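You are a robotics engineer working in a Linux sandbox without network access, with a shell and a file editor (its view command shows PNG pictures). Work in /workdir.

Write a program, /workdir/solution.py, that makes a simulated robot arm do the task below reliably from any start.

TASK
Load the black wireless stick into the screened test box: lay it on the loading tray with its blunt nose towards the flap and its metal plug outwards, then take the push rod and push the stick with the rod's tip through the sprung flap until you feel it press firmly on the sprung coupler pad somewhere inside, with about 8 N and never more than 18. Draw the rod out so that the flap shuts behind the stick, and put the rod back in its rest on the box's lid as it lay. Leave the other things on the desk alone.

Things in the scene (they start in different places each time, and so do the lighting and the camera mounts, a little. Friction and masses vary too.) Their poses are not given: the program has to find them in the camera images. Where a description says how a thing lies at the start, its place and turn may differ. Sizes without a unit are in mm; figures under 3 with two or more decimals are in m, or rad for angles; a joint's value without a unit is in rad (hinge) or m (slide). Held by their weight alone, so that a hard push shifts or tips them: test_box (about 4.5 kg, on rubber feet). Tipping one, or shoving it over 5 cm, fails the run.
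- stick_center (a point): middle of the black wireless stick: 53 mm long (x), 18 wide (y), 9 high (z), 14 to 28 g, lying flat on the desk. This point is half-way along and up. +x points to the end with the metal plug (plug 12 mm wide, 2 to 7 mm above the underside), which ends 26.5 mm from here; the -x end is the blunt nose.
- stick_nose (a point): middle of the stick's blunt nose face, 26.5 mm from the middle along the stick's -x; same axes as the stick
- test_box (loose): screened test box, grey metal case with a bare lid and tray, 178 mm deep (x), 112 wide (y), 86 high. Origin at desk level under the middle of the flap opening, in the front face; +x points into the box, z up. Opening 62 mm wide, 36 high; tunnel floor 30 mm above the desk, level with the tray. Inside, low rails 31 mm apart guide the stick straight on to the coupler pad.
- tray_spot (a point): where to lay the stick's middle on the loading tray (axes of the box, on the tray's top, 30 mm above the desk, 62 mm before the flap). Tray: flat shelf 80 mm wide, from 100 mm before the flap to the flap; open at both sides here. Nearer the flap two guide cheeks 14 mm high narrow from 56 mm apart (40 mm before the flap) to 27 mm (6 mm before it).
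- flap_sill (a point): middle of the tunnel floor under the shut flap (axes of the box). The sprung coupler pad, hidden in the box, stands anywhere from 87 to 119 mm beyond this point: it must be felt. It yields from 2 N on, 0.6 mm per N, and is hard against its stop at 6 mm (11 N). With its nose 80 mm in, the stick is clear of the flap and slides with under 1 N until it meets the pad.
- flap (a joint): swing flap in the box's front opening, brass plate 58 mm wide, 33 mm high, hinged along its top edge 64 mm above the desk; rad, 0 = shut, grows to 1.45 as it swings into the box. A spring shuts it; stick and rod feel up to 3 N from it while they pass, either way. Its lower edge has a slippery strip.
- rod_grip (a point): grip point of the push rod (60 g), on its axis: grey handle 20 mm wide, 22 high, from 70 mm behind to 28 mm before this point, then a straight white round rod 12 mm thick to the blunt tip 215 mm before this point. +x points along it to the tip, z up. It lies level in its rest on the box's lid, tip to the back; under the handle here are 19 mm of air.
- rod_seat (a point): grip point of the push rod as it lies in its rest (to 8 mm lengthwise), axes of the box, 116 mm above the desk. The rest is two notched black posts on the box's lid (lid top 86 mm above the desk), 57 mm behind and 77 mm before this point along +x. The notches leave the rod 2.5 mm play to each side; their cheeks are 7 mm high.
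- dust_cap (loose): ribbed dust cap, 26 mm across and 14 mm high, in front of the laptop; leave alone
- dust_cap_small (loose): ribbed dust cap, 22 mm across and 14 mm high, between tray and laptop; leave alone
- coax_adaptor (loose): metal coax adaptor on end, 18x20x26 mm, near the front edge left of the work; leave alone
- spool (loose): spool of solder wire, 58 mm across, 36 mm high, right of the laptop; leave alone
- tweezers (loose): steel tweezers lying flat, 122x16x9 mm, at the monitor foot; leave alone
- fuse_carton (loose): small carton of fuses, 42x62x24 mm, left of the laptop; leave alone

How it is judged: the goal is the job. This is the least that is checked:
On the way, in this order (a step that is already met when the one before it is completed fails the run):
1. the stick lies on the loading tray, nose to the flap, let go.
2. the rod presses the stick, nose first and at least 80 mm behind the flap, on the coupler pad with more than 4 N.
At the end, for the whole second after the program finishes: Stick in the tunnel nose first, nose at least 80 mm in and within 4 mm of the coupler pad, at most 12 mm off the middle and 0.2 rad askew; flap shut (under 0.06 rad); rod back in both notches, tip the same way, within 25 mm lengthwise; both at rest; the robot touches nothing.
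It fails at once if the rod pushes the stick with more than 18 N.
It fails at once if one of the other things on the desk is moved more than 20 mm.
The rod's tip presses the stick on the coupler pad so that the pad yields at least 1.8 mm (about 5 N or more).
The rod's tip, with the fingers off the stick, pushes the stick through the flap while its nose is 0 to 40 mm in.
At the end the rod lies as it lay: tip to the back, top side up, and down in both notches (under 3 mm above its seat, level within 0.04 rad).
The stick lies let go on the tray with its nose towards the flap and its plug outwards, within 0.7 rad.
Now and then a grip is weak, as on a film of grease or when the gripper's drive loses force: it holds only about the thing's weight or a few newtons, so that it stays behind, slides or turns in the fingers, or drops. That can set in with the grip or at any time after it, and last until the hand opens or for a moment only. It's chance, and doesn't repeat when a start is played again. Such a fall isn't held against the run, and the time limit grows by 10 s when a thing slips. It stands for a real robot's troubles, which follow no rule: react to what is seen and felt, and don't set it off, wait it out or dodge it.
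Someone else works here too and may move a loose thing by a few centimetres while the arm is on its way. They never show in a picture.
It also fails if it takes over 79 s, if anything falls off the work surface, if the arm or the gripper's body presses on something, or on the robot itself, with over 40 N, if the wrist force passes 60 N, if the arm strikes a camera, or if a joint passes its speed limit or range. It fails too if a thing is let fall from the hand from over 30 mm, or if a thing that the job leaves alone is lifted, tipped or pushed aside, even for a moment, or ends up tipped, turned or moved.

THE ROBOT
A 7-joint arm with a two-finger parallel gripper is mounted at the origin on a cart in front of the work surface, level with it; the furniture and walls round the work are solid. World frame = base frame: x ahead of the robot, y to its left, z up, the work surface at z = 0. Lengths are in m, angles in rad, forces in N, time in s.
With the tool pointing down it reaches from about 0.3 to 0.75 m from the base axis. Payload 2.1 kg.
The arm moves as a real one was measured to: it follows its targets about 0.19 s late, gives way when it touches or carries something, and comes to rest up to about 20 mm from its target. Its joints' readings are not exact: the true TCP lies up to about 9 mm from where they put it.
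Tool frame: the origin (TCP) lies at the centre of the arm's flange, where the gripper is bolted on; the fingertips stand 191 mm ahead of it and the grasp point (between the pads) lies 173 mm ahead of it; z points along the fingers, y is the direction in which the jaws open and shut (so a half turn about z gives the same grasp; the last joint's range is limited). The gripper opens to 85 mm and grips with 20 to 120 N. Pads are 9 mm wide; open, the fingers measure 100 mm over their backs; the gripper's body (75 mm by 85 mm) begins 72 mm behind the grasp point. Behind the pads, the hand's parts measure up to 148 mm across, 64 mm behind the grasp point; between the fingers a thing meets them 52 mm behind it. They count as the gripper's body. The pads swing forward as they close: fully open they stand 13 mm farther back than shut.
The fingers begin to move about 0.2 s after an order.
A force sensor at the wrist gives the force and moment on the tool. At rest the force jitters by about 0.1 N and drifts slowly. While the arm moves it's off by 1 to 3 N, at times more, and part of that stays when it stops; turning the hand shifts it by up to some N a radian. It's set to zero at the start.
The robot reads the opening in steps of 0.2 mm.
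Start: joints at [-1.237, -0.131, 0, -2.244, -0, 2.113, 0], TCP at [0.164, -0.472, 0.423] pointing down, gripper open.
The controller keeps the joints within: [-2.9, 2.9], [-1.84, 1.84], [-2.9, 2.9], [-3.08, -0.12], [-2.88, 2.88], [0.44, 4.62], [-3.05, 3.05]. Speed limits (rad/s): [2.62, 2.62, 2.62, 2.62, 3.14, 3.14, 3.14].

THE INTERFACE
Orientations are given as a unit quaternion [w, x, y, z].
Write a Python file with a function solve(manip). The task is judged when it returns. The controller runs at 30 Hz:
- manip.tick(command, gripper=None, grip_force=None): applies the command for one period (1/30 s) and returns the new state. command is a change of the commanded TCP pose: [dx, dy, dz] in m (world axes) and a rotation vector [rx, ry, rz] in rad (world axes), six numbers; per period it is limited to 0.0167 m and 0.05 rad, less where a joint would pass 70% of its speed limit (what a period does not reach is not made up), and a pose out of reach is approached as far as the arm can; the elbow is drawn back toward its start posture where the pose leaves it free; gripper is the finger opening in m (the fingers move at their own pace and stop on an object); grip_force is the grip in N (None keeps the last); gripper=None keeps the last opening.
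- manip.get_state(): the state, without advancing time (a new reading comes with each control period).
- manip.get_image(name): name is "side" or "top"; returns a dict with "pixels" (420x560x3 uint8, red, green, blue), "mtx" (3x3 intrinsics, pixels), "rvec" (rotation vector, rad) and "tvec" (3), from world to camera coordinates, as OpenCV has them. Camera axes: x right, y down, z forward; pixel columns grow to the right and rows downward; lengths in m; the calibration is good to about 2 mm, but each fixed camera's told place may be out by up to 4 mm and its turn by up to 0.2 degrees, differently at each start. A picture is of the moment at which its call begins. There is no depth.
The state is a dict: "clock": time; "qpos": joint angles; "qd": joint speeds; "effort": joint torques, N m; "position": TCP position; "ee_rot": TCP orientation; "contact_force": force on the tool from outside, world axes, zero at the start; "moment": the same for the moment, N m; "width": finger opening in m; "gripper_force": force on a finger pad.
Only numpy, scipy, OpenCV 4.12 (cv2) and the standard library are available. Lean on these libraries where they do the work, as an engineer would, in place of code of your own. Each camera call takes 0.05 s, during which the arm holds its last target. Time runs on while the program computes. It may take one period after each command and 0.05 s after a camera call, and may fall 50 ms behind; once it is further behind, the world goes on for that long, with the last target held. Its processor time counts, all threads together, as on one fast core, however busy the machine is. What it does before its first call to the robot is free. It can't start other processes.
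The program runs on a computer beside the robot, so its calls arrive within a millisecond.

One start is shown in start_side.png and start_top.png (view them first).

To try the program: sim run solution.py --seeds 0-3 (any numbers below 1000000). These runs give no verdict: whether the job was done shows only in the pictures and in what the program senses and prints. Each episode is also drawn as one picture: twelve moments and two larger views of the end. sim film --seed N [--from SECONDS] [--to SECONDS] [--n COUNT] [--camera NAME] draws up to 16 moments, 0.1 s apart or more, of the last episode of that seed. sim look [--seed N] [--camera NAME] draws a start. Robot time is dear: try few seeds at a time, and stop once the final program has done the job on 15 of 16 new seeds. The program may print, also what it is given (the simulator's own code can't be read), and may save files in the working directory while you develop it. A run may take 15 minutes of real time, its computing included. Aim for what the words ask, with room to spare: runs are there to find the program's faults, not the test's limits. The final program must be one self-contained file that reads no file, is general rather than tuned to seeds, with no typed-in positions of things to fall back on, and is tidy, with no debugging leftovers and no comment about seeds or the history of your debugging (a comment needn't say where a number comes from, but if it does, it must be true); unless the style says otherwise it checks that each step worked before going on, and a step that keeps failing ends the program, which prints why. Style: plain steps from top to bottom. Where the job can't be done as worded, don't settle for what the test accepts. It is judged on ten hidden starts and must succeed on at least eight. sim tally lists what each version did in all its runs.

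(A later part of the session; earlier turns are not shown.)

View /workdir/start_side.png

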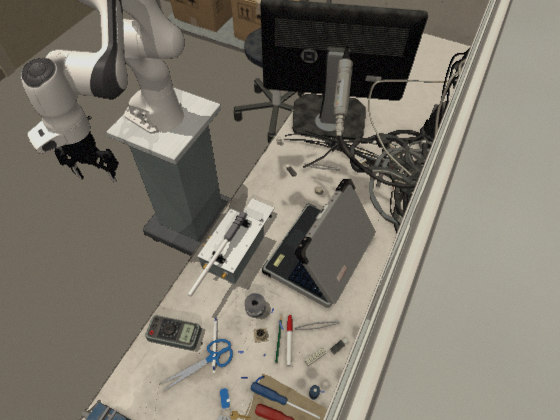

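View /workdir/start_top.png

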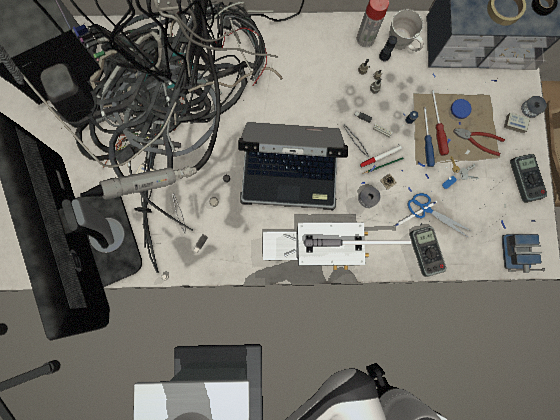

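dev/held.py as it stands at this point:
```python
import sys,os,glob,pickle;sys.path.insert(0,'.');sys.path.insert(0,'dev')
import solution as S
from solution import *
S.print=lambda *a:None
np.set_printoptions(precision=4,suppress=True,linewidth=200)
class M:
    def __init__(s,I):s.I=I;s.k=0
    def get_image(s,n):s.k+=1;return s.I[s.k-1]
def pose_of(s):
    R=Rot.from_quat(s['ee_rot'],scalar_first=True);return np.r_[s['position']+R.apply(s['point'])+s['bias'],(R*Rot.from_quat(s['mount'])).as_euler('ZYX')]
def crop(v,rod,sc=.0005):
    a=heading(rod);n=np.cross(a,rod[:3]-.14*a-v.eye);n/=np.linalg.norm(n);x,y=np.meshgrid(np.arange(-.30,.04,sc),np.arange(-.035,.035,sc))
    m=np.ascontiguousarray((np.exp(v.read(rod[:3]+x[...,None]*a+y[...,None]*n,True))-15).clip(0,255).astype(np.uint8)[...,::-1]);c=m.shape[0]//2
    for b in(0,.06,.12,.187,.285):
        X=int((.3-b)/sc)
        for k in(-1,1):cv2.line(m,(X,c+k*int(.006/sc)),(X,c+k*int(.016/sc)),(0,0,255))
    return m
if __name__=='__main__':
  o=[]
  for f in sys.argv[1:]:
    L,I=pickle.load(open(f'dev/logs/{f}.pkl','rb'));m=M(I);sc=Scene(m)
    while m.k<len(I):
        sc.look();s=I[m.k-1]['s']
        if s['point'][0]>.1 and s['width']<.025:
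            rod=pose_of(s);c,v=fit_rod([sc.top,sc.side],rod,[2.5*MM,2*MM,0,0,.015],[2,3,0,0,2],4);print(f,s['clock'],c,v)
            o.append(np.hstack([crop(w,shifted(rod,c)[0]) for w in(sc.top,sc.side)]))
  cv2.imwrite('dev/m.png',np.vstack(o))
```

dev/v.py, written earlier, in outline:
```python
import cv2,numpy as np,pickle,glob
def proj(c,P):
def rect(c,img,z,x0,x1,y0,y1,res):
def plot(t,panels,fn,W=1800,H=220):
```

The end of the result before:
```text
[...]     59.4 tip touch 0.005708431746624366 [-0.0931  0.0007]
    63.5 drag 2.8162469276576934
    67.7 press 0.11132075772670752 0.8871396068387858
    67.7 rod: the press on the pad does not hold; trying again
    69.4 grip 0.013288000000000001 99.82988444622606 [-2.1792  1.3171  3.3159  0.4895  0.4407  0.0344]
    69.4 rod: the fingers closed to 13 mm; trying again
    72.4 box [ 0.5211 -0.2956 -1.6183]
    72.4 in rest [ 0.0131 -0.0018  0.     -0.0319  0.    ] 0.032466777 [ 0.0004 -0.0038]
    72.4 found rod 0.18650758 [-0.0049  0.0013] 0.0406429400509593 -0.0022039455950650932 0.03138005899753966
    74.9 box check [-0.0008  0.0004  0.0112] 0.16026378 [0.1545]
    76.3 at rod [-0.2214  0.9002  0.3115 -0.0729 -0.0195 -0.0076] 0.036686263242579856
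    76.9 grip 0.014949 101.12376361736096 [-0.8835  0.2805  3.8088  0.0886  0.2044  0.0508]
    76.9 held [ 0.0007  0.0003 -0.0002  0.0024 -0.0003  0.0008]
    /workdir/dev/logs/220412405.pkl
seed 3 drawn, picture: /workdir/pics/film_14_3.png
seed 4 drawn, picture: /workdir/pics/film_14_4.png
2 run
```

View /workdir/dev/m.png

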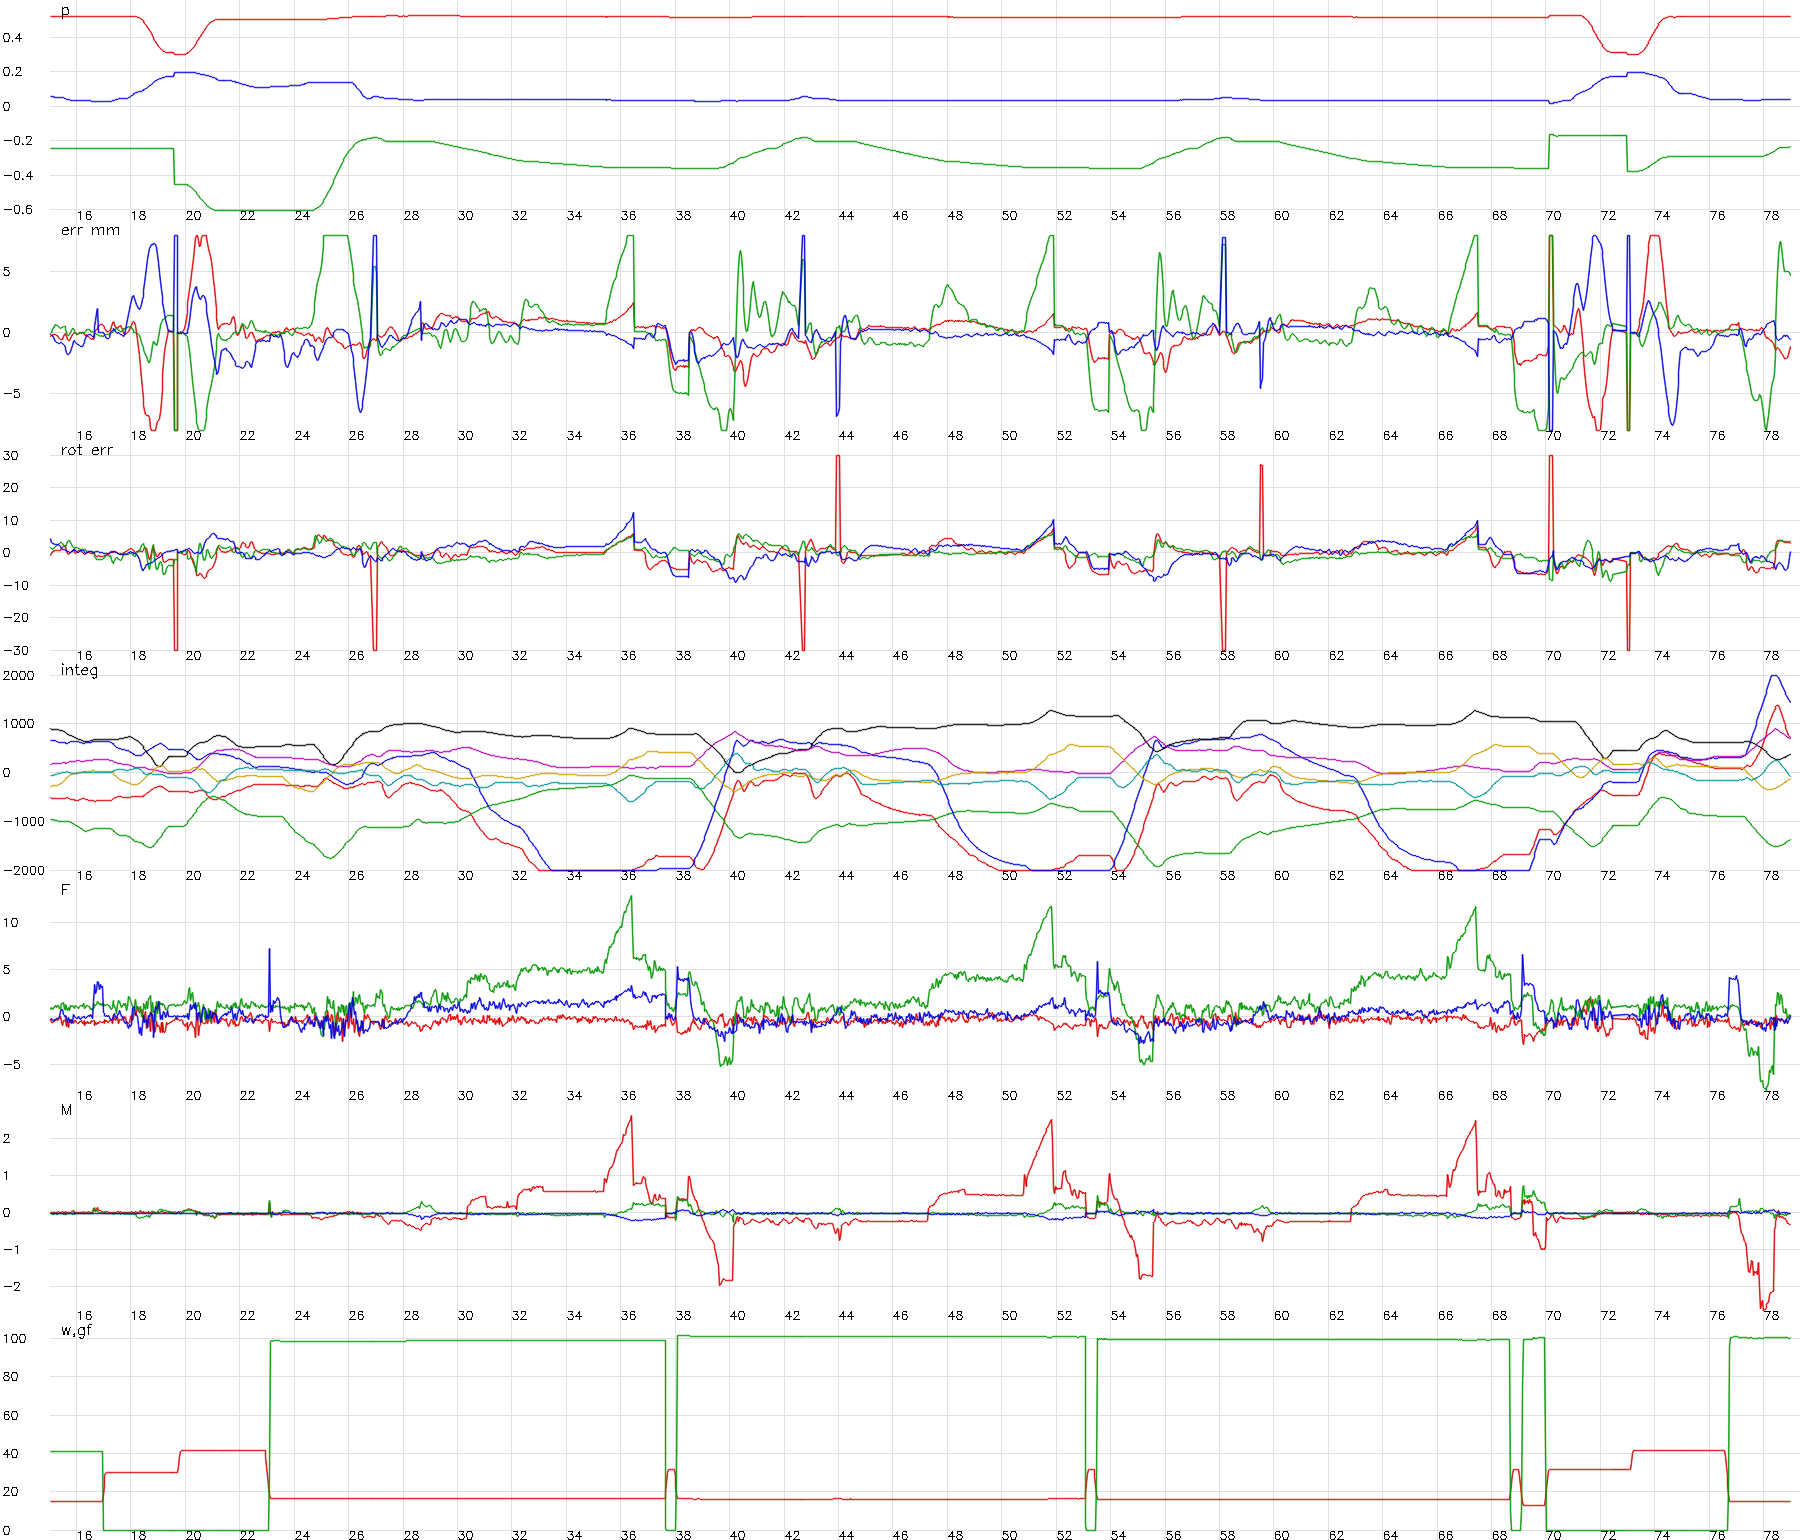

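```bash
cd /workdir; python3 - <<'E'
import sys;sys.path.insert(0,'dev')
from held import *
from v import plot
P=[]
for f,a,b in(('220410178',31,35.5),('220410178',38.5,43),('220412405',26.3,30.8)):
    L=[l for l in pickle.load(open(f'dev/logs/{f}.pkl','rb'))[0] if a<l['clock']<b];t=np.array([l['clock'] for l in L])-a
    T=np.arange(0.1,4.4,1/30);it=lambda y:np.interp(T,t,y)
    P+=[('z',it([pose_of(l)[2]*1e3 for l in L])),('Mx,Fz*.21',np.c_[it([l['moment'][0] for l in L]),it([-.21*l['contact_force'][2] for l in L])])]
plot(T,P,'dev/m2.png',H=230)
E
python3 dev/held.py 220410178 220412405
```

View /workdir/dev/m2.png

View /workdir/dev/m.png

```text
220410178 31.45 [-0.0009 -0.002   0.      0.     -0.0319] 0.2227832
220410178 38.8833 [-0.0031 -0.001   0.      0.      0.0131] 0.23057584
220410178 53.4833 [-0.0056 -0.0015  0.      0.     -0.0094] 0.20216636
220410178 60.95 [-0.0034  0.      0.      0.      0.0075] 0.20605817
220410178 75.85 [-0.0044  0.      0.      0.     -0.0187] 0.19816323
220412405 26.775 [-0.0066 -0.0033  0.      0.     -0.0431] 0.23364925
220412405 42.5083 [-0.0059 -0.0018  0.      0.     -0.0431] 0.23766145
220412405 57.975 [-0.0072 -0.001   0.      0.     -0.0375] 0.24294792
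```

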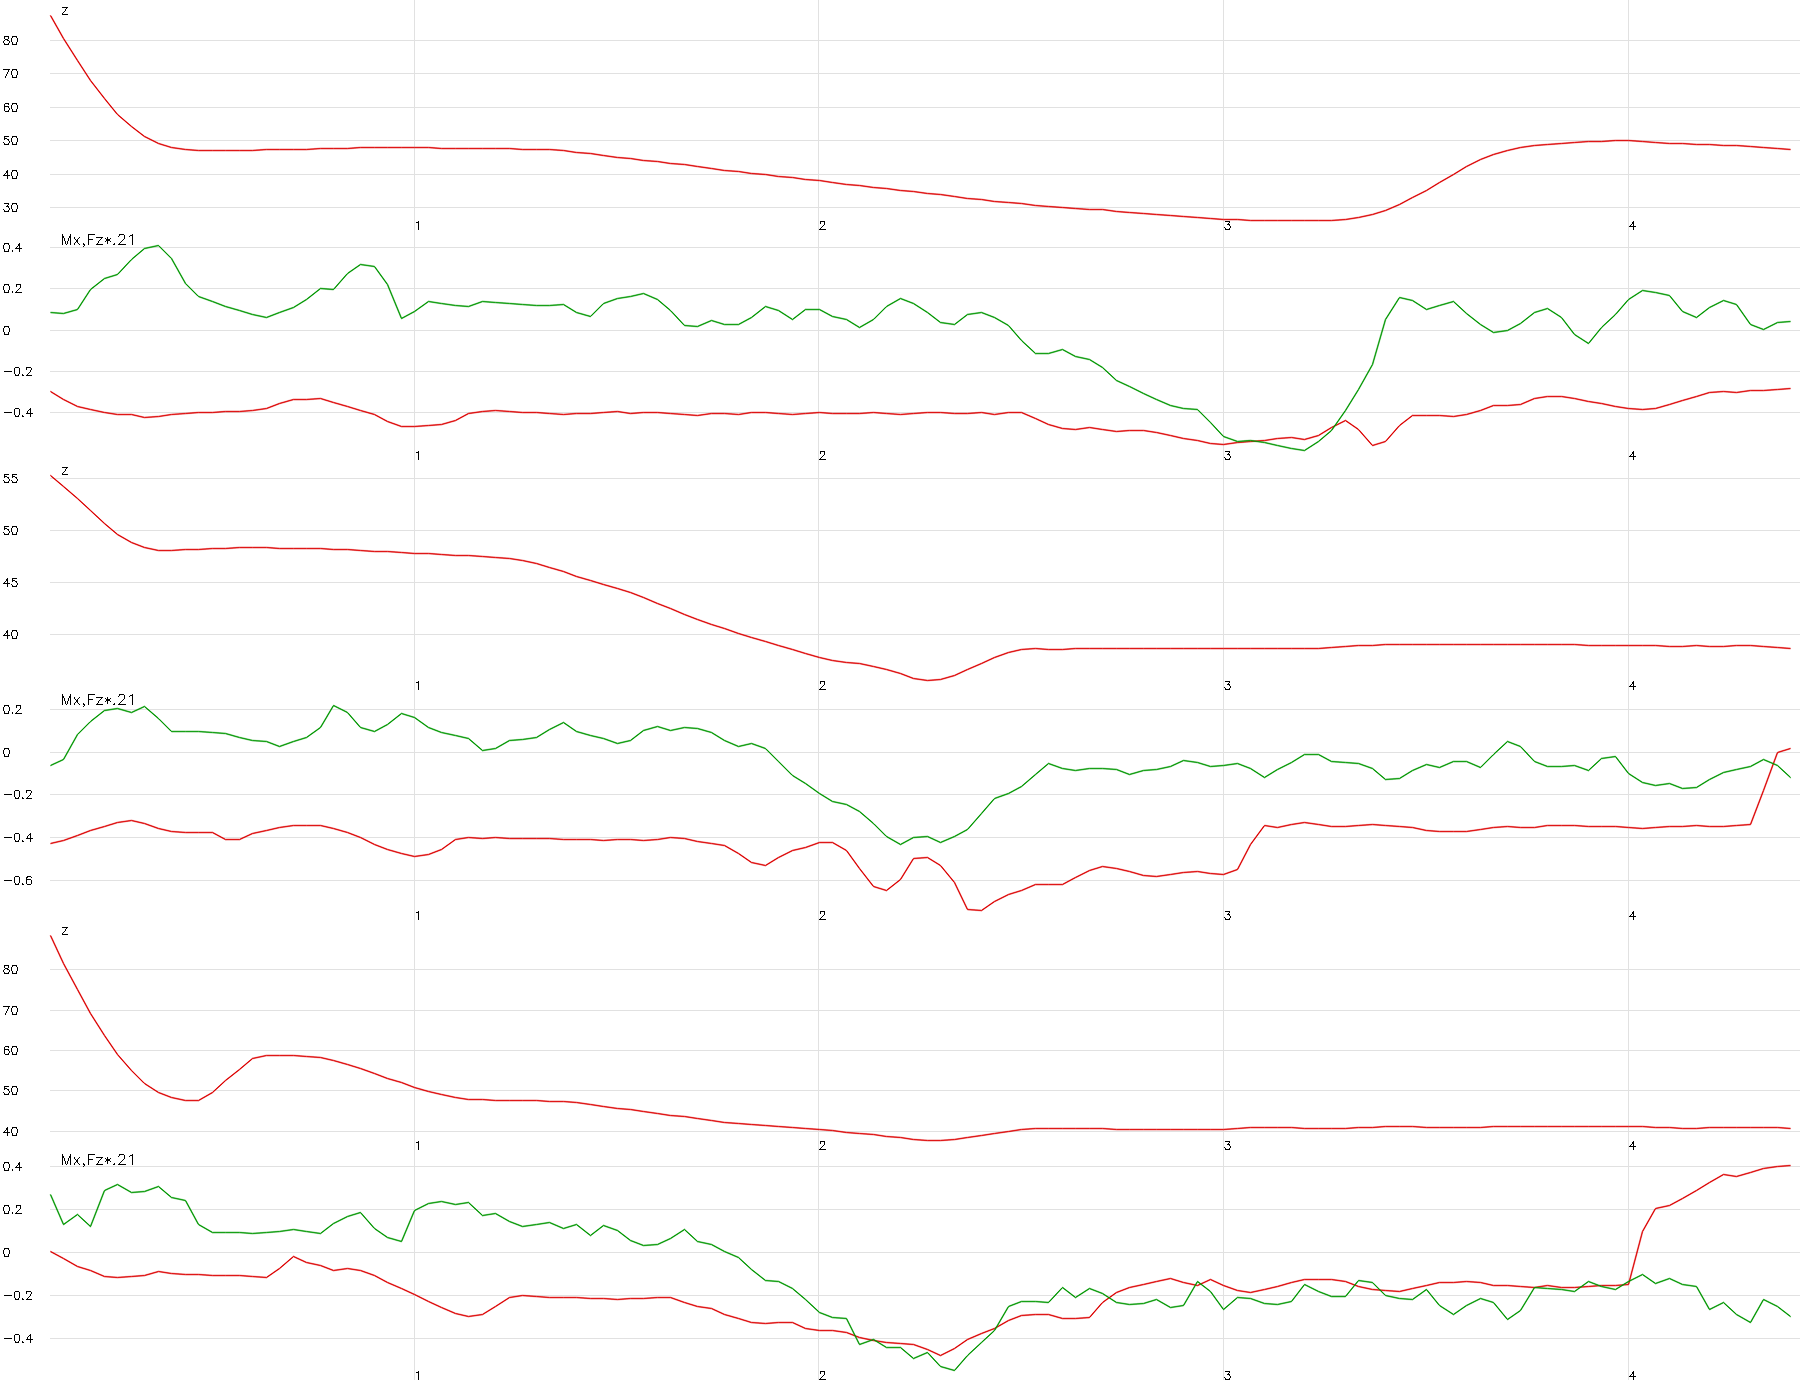

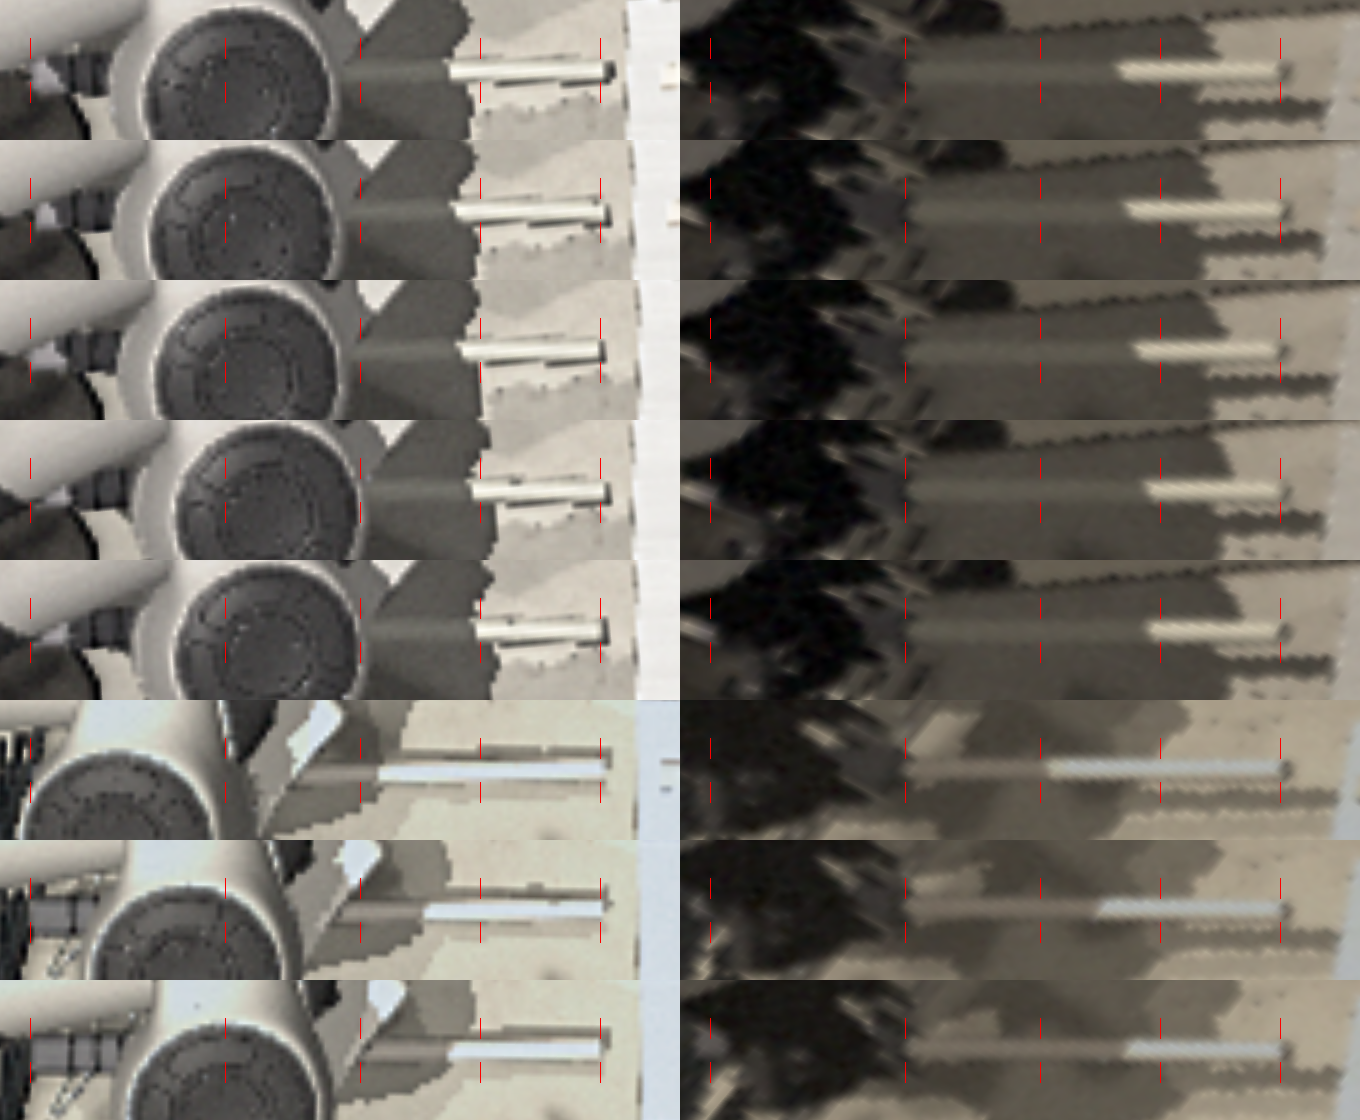

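```bash
cd /workdir; cat > dev/fx.py <<'E'
import sys;sys.path.insert(0,'dev')
from held import *
from v import plot
P=[];X=np.arange(-95,80,.5)
for f in sys.argv[1:]:
    L,I=pickle.load(open(f'dev/logs/{f}.pkl','rb'));sc=Scene(M(I));L=[l for l in L if l['point'][0]>.1]
    p=np.array([pose_of(l) for l in L]);x=np.array([sc.local(q) for q in p])*1e3;F=np.array([l['contact_force'] for l in L]);ok=(p[:,2]<.047)&(x[:,0]>-96)
    i0=np.argmax(ok);i1=i0
    while i1<len(L)-1 and not(x[i1,0]>0 and x[i1:i1+8,0].min()<x[i0:i1+1,0].max()-2):i1+=1
    i2=i1+np.argmax(x[i1:,0]<-50)
    f0=np.median(F[i0:i0+5],0);xs=np.maximum.accumulate(x[i0:i1,0])+np.arange(i1-i0)*1e-6;xb=np.minimum.accumulate(x[i1:i2,0])[::-1]
    P.append((f,np.c_[np.interp(X,xs,-(F[i0:i1]-f0)@sc.ahead()),np.interp(X,xs,(F[i0:i1]-f0)[:,2]),np.interp(X,xs,(F[i0:i1]-f0)@sc.left()),np.interp(X,xb,(-(F[i1:i2]-f0)@sc.ahead())[::-1])]))
plot(X/10,P,'dev/m.png',H=280)
E
python3 dev/fx.py 220410178 220412405
```

View /workdir/dev/m.png

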